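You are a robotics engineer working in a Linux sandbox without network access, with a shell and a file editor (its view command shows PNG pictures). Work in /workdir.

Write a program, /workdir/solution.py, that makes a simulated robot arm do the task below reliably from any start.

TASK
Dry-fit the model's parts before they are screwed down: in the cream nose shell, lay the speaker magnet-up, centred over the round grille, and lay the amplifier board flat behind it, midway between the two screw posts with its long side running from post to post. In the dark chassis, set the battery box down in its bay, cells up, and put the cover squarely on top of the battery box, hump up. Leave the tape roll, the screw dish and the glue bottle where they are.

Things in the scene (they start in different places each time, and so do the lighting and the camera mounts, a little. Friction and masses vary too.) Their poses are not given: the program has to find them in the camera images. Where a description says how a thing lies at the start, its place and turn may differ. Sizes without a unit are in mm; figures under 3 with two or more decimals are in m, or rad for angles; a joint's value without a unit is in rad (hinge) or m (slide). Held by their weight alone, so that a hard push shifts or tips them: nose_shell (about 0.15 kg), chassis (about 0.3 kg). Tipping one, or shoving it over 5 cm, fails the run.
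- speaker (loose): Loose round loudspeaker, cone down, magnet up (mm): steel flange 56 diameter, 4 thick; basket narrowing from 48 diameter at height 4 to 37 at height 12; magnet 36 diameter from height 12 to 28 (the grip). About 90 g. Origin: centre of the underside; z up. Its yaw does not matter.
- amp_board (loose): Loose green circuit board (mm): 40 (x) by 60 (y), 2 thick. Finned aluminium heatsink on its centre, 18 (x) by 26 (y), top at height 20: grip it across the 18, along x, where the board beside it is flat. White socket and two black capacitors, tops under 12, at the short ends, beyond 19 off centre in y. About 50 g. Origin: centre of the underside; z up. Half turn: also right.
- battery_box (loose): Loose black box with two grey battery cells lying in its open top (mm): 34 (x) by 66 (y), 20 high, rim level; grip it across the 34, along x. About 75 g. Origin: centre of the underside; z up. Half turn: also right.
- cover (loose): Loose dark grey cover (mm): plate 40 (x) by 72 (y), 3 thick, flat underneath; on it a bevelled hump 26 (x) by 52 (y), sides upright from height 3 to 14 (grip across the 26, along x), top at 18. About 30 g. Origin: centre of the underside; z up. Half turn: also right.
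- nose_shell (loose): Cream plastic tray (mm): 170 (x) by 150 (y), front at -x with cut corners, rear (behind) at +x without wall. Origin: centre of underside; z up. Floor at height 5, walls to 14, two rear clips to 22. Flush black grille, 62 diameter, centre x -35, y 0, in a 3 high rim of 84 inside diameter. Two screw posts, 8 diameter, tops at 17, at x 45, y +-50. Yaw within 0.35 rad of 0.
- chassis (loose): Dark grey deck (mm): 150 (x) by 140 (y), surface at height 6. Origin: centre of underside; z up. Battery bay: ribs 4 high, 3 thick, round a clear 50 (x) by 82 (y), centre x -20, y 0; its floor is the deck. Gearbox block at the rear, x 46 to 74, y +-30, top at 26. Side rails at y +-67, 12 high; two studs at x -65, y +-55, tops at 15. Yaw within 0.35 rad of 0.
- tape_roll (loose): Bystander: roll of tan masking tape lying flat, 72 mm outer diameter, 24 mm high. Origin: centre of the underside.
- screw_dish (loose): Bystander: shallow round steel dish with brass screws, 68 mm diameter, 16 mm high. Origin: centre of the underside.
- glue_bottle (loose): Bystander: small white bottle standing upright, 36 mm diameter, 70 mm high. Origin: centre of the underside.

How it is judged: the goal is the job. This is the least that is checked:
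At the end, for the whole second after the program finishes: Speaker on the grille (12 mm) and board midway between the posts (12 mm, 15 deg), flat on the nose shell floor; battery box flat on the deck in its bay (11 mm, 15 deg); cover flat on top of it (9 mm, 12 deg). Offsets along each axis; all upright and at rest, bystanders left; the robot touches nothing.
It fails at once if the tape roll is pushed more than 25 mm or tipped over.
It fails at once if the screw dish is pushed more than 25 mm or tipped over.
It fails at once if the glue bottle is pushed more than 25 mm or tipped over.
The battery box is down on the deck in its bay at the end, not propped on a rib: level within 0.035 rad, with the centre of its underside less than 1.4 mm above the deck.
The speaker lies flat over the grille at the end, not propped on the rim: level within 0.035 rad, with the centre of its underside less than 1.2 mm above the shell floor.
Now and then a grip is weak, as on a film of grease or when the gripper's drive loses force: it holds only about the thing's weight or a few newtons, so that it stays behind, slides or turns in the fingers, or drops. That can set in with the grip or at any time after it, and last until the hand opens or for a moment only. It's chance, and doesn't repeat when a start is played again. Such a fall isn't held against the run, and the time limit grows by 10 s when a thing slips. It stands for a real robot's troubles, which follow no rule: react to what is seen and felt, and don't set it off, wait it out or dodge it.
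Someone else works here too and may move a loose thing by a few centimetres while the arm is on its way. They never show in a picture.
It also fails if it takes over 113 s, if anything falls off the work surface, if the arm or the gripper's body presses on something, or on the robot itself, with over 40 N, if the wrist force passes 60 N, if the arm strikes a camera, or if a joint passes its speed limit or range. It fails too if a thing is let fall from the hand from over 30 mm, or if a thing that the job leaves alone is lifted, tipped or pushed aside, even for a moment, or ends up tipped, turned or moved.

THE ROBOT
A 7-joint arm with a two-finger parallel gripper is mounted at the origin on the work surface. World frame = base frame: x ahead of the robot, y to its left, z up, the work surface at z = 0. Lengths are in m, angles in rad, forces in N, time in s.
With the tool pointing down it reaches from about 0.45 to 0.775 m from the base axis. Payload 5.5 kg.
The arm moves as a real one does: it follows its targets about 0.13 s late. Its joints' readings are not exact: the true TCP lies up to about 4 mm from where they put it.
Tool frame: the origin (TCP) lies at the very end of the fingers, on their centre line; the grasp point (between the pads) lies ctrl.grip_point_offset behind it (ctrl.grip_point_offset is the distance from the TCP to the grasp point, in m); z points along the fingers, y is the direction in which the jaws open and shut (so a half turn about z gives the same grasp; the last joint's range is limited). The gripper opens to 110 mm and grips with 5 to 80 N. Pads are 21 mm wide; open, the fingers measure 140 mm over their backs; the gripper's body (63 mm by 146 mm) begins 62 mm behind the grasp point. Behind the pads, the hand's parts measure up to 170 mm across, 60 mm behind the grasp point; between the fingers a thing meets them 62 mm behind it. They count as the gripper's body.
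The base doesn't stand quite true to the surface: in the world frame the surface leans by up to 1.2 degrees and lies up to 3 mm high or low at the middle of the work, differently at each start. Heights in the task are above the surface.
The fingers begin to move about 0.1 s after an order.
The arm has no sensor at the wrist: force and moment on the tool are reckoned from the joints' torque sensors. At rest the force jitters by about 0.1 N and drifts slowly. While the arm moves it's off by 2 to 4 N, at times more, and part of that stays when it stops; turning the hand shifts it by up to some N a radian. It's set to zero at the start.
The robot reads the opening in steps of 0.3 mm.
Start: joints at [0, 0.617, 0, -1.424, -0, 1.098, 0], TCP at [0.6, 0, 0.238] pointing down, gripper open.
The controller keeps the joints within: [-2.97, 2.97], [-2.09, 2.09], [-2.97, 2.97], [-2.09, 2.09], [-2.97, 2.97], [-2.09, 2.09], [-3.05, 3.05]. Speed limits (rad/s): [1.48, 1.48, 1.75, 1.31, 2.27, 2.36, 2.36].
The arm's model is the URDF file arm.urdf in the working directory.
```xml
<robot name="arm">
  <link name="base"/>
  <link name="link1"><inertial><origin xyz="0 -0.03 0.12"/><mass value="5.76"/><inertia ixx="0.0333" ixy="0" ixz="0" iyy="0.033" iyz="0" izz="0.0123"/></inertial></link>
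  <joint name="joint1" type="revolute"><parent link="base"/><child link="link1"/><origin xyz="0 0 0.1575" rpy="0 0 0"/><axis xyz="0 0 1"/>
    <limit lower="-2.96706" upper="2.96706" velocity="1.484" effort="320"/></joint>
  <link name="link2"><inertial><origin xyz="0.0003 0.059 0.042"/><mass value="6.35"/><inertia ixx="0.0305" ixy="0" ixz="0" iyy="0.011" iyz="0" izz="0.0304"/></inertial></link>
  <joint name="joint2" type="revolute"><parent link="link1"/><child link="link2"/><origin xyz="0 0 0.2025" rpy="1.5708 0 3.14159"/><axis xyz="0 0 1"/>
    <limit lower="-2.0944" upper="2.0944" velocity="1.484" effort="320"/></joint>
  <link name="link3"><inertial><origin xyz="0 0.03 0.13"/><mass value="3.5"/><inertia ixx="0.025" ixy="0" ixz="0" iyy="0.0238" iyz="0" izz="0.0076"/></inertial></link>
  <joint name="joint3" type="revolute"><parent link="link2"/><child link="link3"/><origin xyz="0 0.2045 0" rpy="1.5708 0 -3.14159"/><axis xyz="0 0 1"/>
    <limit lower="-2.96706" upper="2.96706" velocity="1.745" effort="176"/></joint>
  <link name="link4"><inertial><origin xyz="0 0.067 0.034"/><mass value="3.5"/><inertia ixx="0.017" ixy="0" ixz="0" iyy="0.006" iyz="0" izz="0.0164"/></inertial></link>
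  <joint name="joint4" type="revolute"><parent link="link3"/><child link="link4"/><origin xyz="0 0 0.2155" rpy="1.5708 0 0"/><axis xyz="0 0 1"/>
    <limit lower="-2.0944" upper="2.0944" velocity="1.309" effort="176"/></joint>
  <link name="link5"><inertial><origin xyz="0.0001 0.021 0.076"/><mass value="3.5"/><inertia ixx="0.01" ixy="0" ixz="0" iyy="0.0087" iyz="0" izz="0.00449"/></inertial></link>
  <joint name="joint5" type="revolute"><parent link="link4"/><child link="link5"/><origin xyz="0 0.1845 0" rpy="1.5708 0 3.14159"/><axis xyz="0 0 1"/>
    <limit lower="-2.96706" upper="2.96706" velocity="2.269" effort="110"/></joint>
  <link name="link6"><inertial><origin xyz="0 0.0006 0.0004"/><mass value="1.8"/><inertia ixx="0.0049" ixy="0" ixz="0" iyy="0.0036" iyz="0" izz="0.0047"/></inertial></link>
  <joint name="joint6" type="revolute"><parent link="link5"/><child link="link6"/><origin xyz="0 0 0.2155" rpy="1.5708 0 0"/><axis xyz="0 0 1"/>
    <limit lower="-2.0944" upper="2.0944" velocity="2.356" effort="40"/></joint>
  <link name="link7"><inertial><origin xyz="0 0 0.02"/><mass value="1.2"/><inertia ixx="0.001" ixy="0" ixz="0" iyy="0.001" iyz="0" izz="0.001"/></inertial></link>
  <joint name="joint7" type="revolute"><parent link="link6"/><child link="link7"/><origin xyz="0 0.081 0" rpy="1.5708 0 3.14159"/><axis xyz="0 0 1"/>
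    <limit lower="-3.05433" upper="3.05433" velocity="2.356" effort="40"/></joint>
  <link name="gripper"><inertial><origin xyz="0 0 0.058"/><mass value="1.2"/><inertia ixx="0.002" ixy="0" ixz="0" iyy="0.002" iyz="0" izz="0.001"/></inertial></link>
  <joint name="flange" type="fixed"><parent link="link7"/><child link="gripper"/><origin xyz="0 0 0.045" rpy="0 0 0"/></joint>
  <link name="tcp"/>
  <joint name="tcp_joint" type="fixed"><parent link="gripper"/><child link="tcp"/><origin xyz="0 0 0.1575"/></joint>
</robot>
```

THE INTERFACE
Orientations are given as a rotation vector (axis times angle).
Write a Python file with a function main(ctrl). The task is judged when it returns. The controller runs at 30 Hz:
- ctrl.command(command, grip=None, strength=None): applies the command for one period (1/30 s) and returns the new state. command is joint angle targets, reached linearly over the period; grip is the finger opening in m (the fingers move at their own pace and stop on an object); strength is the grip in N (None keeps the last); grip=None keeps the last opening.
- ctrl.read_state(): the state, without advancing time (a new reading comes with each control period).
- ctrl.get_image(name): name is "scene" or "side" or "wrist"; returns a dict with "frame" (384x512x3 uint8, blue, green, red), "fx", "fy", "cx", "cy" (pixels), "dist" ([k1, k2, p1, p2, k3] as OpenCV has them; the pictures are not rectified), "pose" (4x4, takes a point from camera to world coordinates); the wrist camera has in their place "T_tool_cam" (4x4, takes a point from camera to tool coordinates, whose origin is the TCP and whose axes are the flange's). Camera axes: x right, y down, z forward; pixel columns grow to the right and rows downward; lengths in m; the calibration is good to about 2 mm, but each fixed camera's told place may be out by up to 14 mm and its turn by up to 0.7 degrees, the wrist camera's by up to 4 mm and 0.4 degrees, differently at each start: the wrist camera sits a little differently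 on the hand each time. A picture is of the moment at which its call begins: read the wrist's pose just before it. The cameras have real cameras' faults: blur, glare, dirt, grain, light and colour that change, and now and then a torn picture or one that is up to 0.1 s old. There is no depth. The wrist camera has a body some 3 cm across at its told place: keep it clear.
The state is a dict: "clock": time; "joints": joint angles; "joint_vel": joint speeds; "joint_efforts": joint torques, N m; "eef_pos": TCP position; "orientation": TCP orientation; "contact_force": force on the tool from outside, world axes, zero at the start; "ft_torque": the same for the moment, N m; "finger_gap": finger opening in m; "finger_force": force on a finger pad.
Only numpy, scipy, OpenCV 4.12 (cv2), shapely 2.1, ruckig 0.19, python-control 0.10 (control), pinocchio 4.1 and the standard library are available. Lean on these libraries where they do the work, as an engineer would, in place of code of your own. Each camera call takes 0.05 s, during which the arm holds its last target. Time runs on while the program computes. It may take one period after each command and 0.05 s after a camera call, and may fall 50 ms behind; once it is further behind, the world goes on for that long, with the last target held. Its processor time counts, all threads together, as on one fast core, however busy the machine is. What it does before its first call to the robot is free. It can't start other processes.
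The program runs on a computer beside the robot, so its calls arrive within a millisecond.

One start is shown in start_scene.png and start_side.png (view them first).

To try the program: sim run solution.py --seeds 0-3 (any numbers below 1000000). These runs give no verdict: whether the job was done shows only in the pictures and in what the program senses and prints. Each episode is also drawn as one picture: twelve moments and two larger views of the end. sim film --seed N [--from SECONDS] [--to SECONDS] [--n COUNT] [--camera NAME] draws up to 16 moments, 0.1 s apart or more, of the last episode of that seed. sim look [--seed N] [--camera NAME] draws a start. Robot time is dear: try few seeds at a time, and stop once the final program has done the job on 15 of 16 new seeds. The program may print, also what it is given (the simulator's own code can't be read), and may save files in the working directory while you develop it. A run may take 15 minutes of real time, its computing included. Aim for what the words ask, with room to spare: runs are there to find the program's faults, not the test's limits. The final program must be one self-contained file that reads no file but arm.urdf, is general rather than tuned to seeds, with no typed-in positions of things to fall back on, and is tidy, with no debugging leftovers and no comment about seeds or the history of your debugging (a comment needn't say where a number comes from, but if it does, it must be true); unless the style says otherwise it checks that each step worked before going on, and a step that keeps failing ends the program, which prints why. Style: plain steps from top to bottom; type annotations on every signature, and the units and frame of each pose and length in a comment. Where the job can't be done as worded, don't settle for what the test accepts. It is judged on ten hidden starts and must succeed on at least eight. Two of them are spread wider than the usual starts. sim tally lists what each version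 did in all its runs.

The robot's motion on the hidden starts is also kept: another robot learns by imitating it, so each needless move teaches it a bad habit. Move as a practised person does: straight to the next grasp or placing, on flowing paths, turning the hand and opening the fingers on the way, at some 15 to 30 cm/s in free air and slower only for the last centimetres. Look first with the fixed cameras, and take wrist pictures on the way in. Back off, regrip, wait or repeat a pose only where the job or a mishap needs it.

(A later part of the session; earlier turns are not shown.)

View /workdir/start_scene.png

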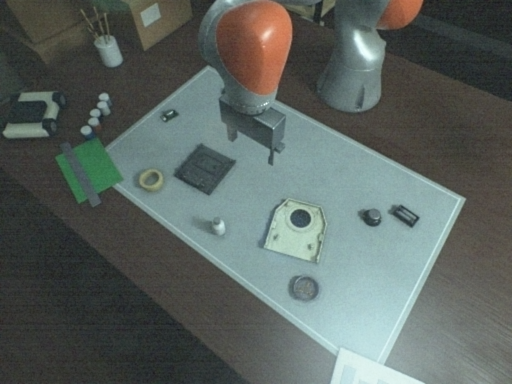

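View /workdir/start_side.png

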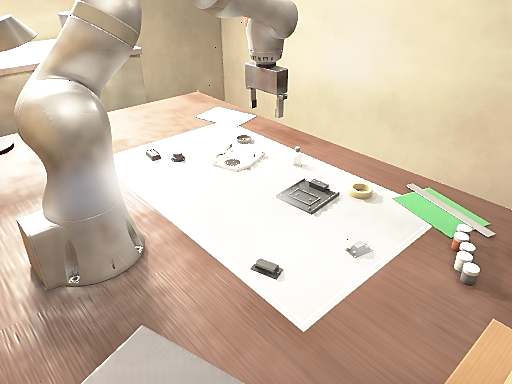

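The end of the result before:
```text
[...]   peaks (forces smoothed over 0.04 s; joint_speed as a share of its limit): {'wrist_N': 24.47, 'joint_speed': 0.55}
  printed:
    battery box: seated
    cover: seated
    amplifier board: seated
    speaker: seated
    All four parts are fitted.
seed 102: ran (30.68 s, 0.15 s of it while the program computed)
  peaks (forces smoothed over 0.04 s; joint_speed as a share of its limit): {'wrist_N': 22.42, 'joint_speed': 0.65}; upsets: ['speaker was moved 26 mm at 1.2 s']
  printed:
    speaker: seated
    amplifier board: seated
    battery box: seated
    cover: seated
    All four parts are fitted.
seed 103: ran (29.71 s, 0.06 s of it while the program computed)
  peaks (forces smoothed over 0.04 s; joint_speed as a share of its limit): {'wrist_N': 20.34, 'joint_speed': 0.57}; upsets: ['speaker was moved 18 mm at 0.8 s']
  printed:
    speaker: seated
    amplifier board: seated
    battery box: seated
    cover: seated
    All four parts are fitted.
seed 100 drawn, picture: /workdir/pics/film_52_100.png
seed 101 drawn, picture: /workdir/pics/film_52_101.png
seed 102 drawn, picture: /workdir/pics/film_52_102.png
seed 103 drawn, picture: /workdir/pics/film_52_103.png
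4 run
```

```bash
cd /workdir && cat > dev/ends.py <<'E'
import sys,glob,os,subprocess,cv2,numpy as np
rows=[]
for s in sys.argv[1:]:
    f=max(glob.glob(f'/workdir/pics/film_*_{s}.png'),key=os.path.getmtime); g=cv2.imread(f)
    w=g[675:,:600]; side=cv2.resize(g[800:1025,770:1070],(600,450),interpolation=cv2.INTER_CUBIC)
    sc=cv2.resize(g[520:655,980:1160],(600,450),interpolation=cv2.INTER_CUBIC)
    r=np.hstack([w,side,sc]); cv2.putText(r,s,(610,30),0,1,(0,255,255),2); rows.append(r)
cv2.imwrite('/workdir/pics/ends.png',np.vstack(rows))
E
python3 dev/ends.py 100 101 102 103
```

View /workdir/pics/ends.png

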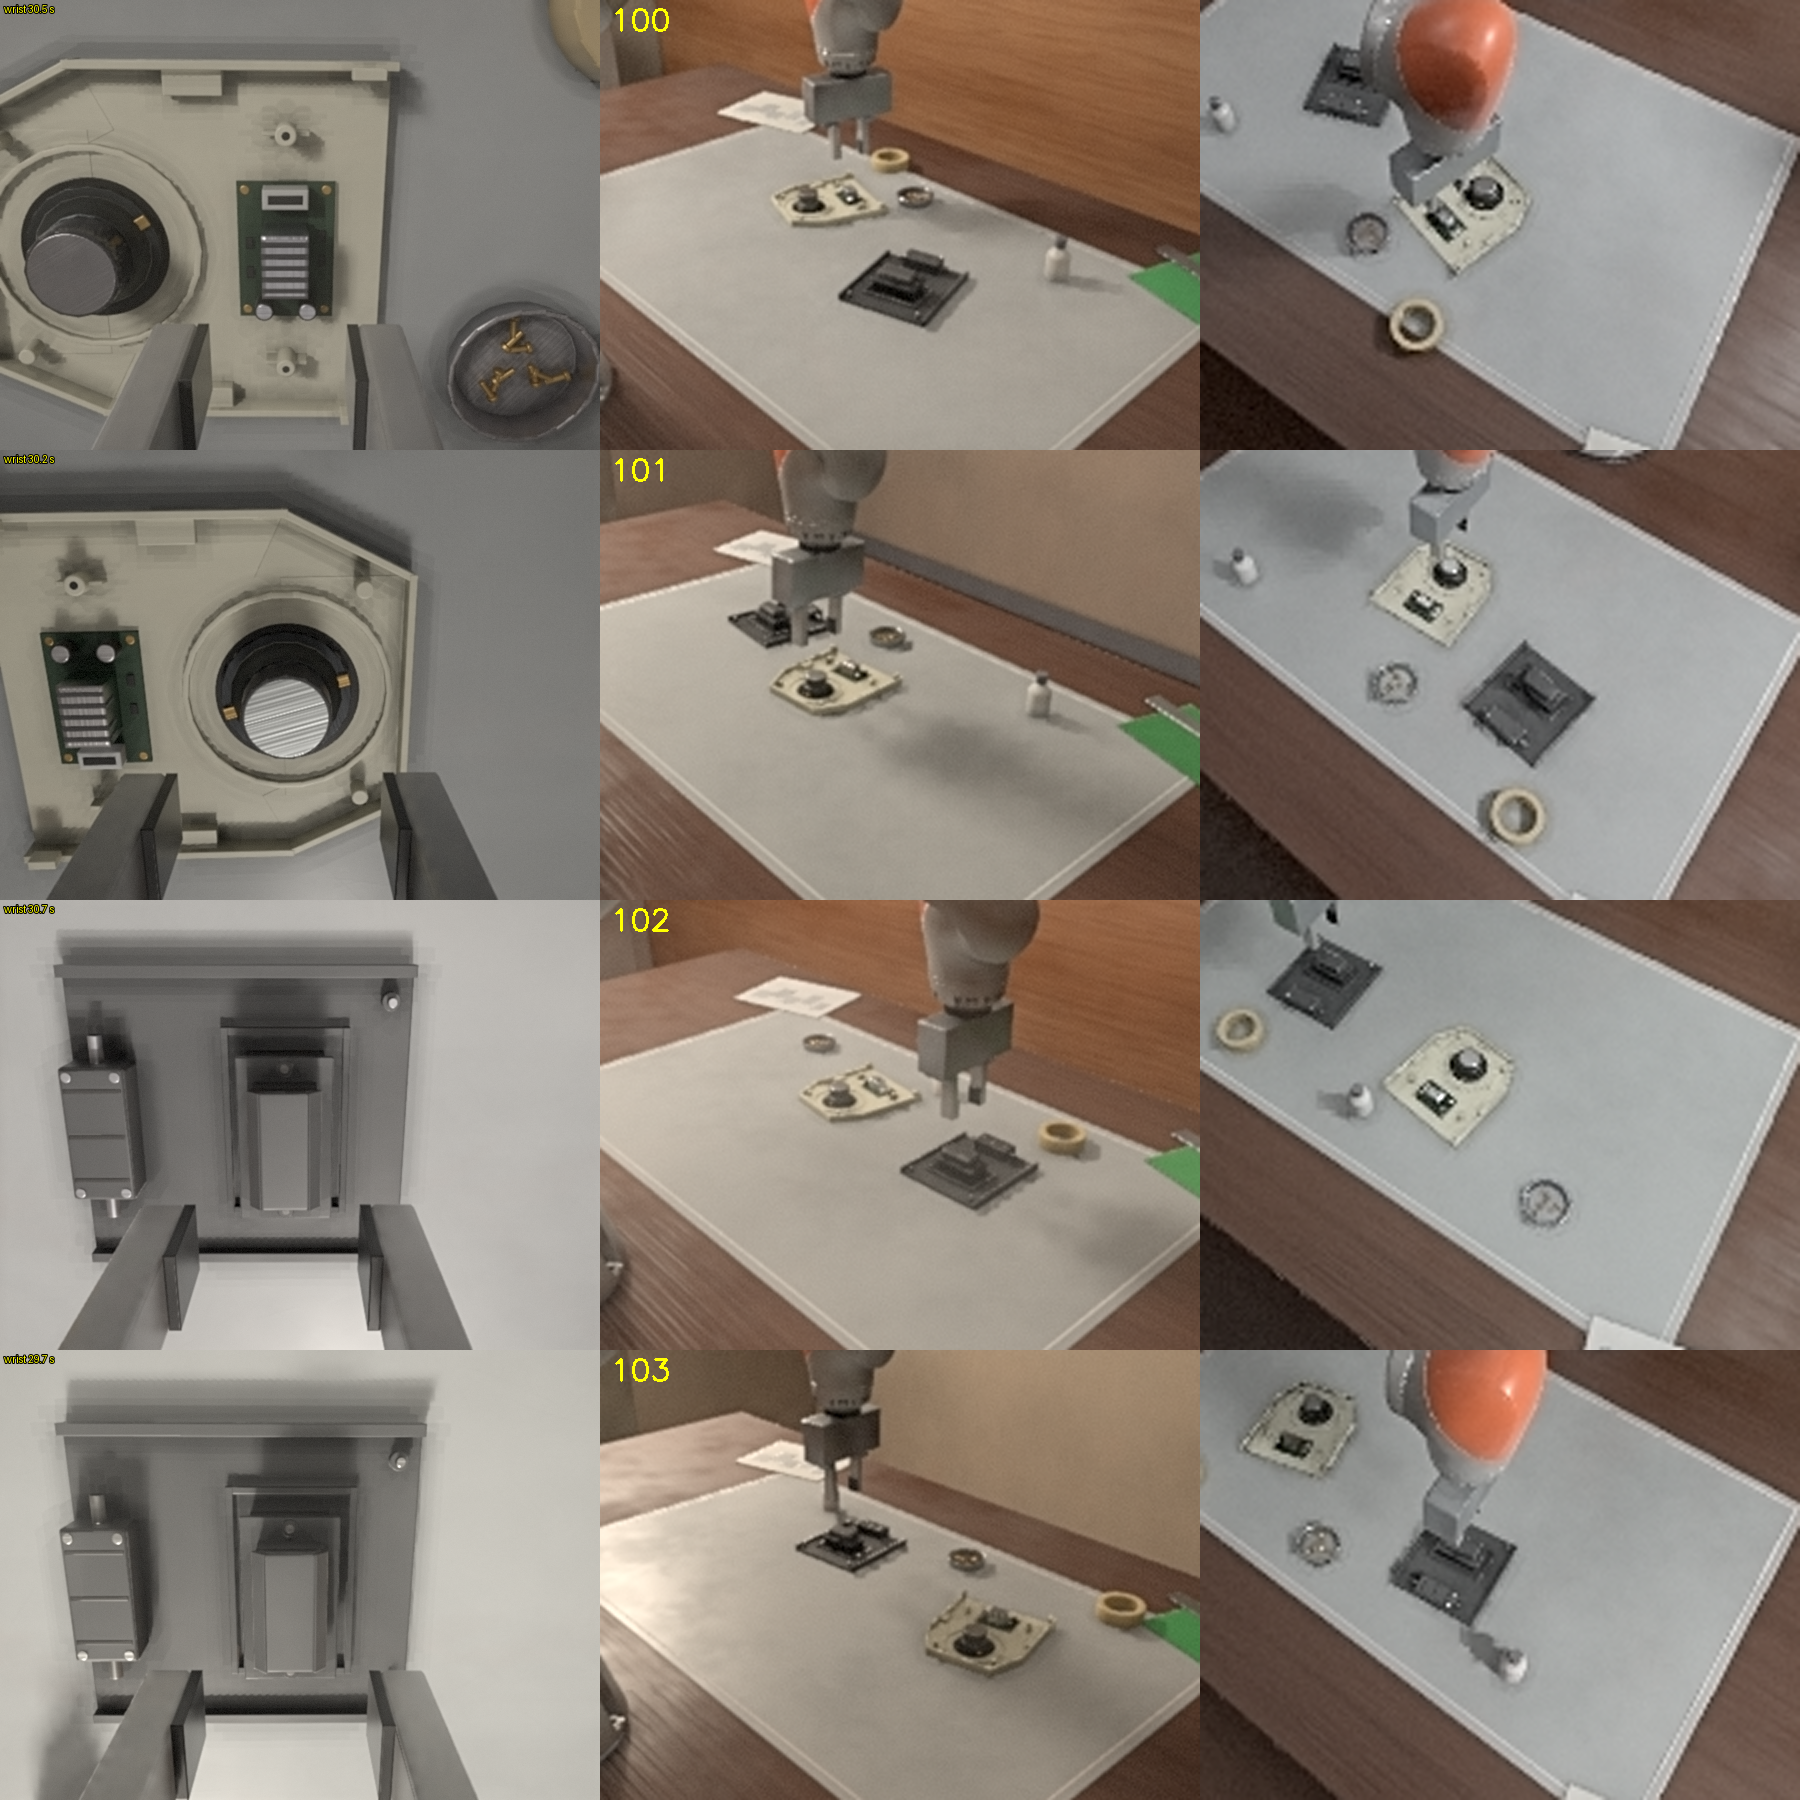

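```bash
cd /workdir && sim run solution.py --seeds 104-107 | grep -v drawn; python3 dev/ends.py 104 105 106 107
```

View /workdir/pics/ends.png

```text
seed 104: ran (33.85 s, 0.42 s of it while the program computed)
  peaks (forces smoothed over 0.04 s; joint_speed as a share of its limit): {'wrist_N': 25.65, 'joint_speed': 0.6}
  printed:
    battery box: it slipped from the fingers
    battery box: seated
    cover: seated
    speaker: seated
    amplifier board: seated
    All four parts are fitted.
seed 105: ran (41.06 s, 0.56 s of it while the program computed)
  peaks (forces smoothed over 0.04 s; joint_speed as a share of its limit): {'wrist_N': 18.35, 'joint_speed': 0.35}; upsets: ['speaker was moved 29 mm at 1.5 s']
  printed:
    speaker: seated
    amplifier board: seated
    battery box: it slipped from the fingers
    battery box: seated
    cover: it may not lie right, and is looked at from above
    cover: seated
    All four parts are fitted.
seed 106: ran (35.0 s, 0.1 s of it while the program computed)
  peaks (forces smoothed over 0.04 s; joint_speed as a share of its limit): {'wrist_N': 19.25, 'joint_speed': 0.68}
  printed:
    speaker: seated
    battery box: seated
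    amplifier board: seated
    cover: seated
    All four parts are fitted.
seed 107: ran (33.88 s, 0.13 s of it while the program computed)
  peaks (forces smoothed over 0.04 s; joint_speed as a share of its limit): {'wrist_N': 23.68, 'joint_speed': 0.37}
  printed:
    speaker: seated
    battery box: seated
    amplifier board: seated
    cover: seated
    All four parts are fitted.
4 run
```

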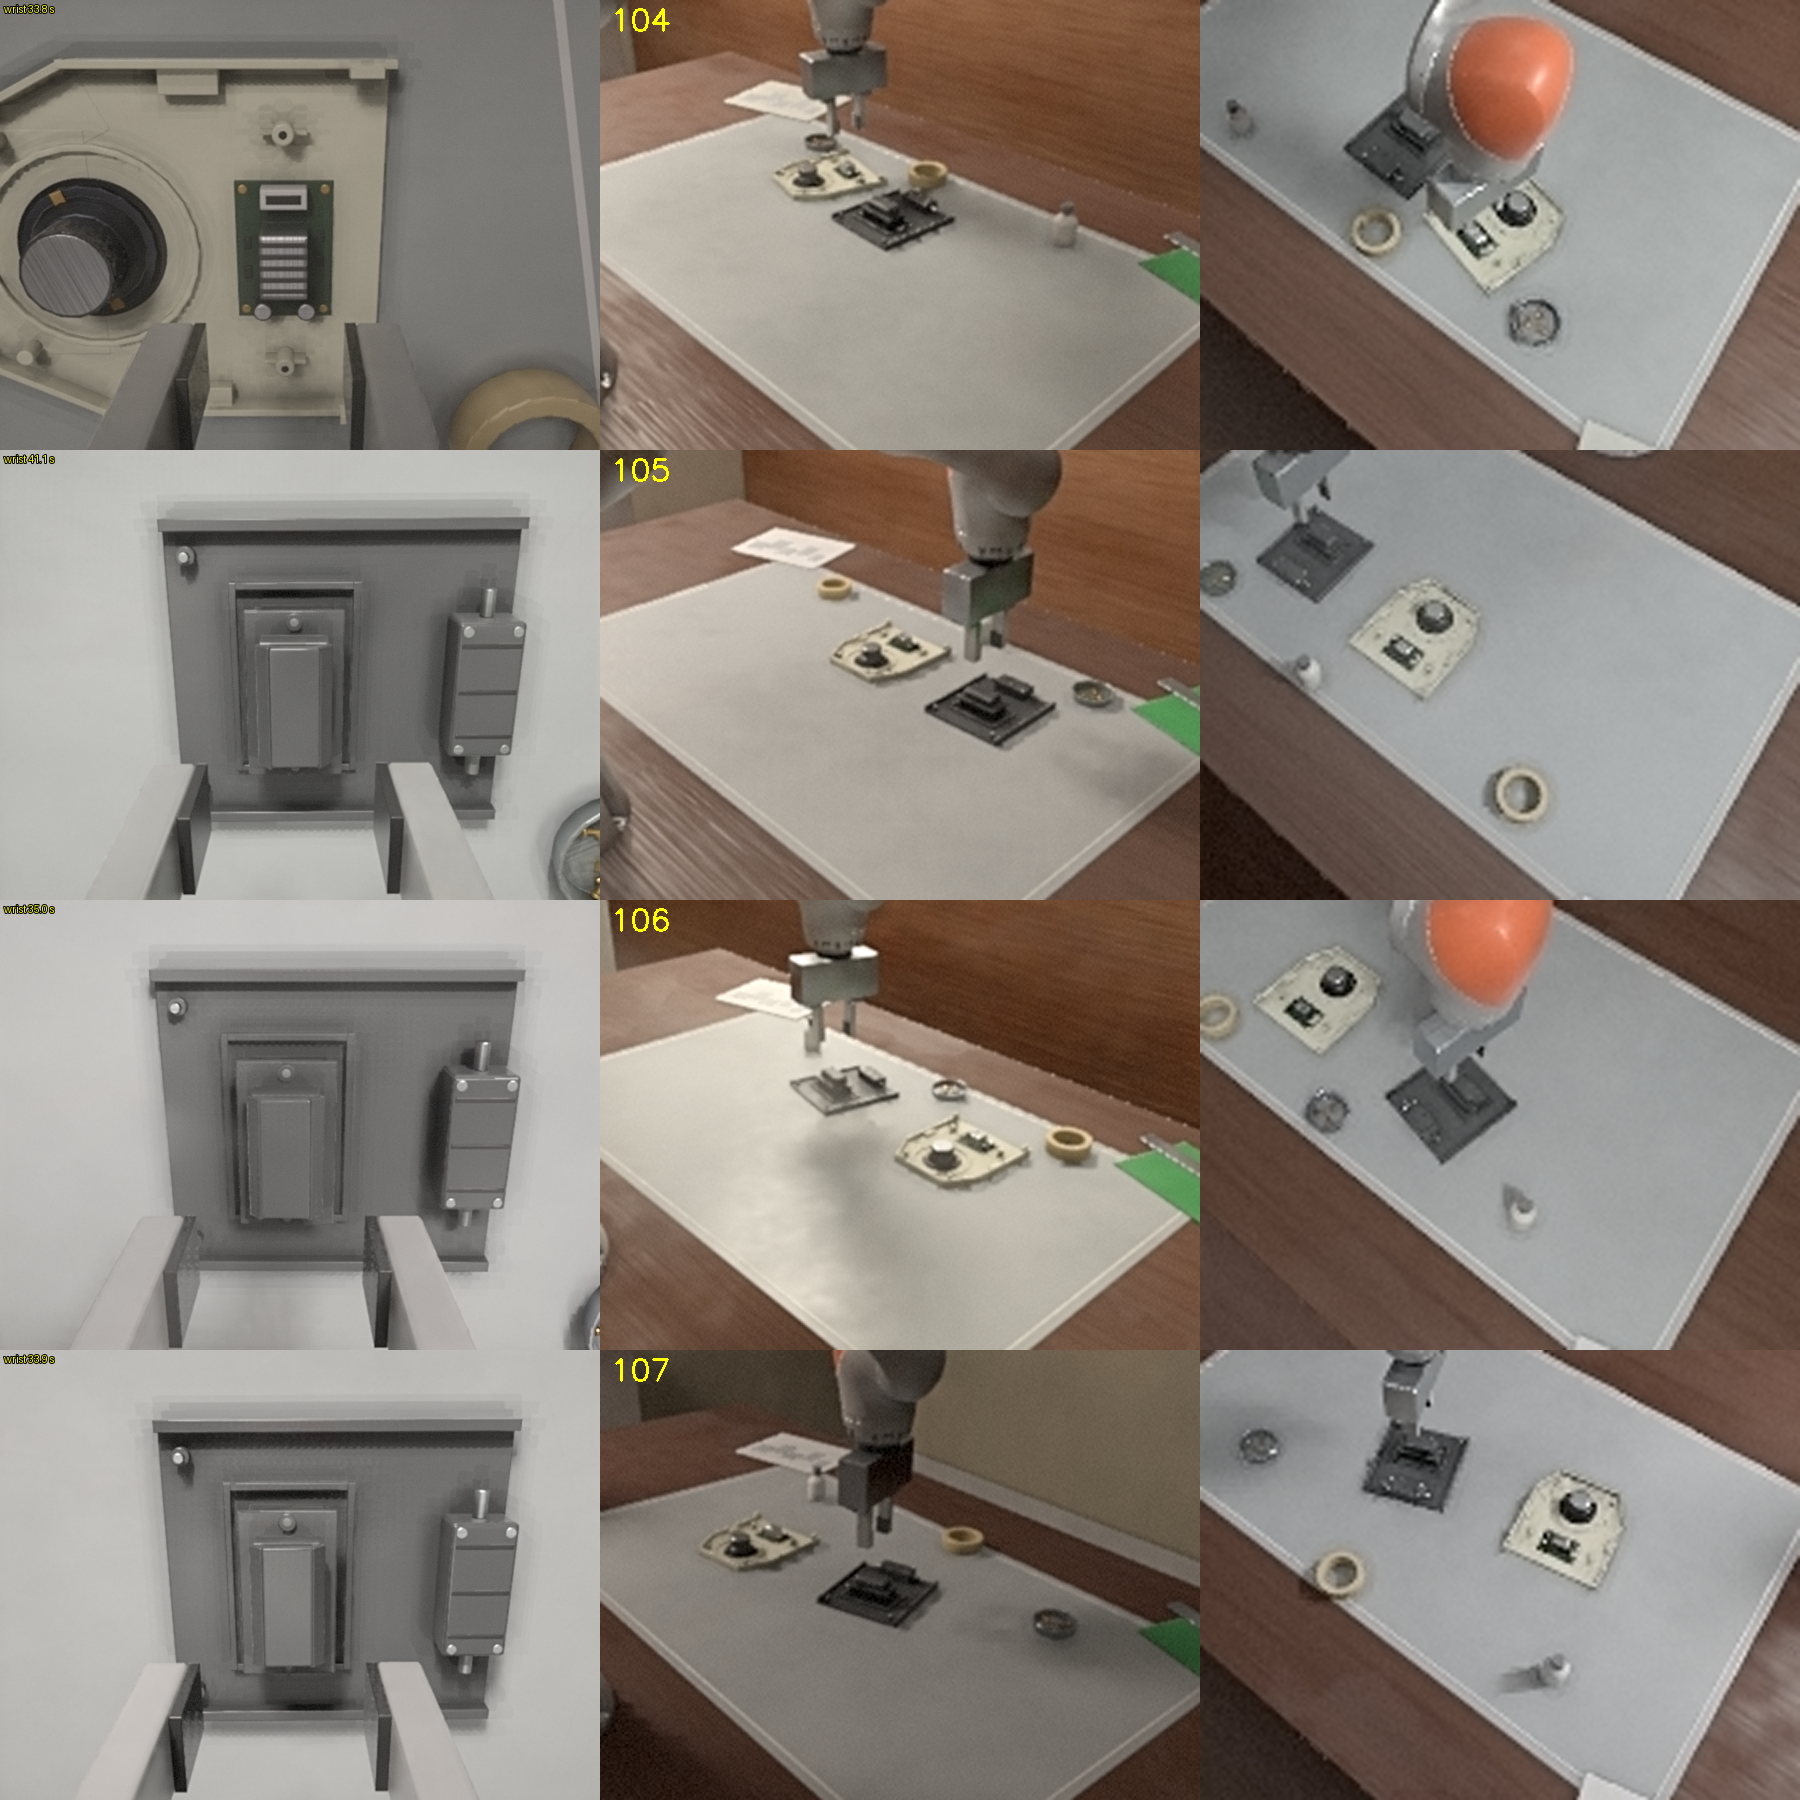

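```bash
cd /workdir && sim run solution.py --seeds 108-111 | grep -v drawn; python3 dev/ends.py 108 109 110 111
```

View /workdir/pics/ends.png

```text
seed 108: ran (37.05 s, 0.13 s of it while the program computed)
  peaks (forces smoothed over 0.04 s; joint_speed as a share of its limit): {'wrist_N': 22.91, 'joint_speed': 0.58}; upsets: ['speaker was moved 27 mm at 1.3 s']
  printed:
    speaker: seated
    amplifier board: seated
    battery box: seated
    cover: seated
    All four parts are fitted.
seed 109: ran (32.58 s, 0.12 s of it while the program computed)
  peaks (forces smoothed over 0.04 s; joint_speed as a share of its limit): {'wrist_N': 20.98, 'joint_speed': 0.6}
  printed:
    amplifier board: seated
    speaker: seated
    battery box: seated
    cover: seated
    All four parts are fitted.
seed 110: ran (35.33 s, 0.1 s of it while the program computed)
  peaks (forces smoothed over 0.04 s; joint_speed as a share of its limit): {'wrist_N': 14.23, 'joint_speed': 0.32}
  printed:
    speaker: seated
    amplifier board: seated
    battery box: seated
    cover: seated
    All four parts are fitted.
seed 111: ran (35.15 s, 0.13 s of it while the program computed)
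  peaks (forces smoothed over 0.04 s; joint_speed as a share of its limit): {'wrist_N': 24.05, 'joint_speed': 0.67}
  printed:
    battery box: seated
    cover: seated
    speaker: it slipped from the fingers
    speaker: seated
    amplifier board: seated
    All four parts are fitted.
4 run
```

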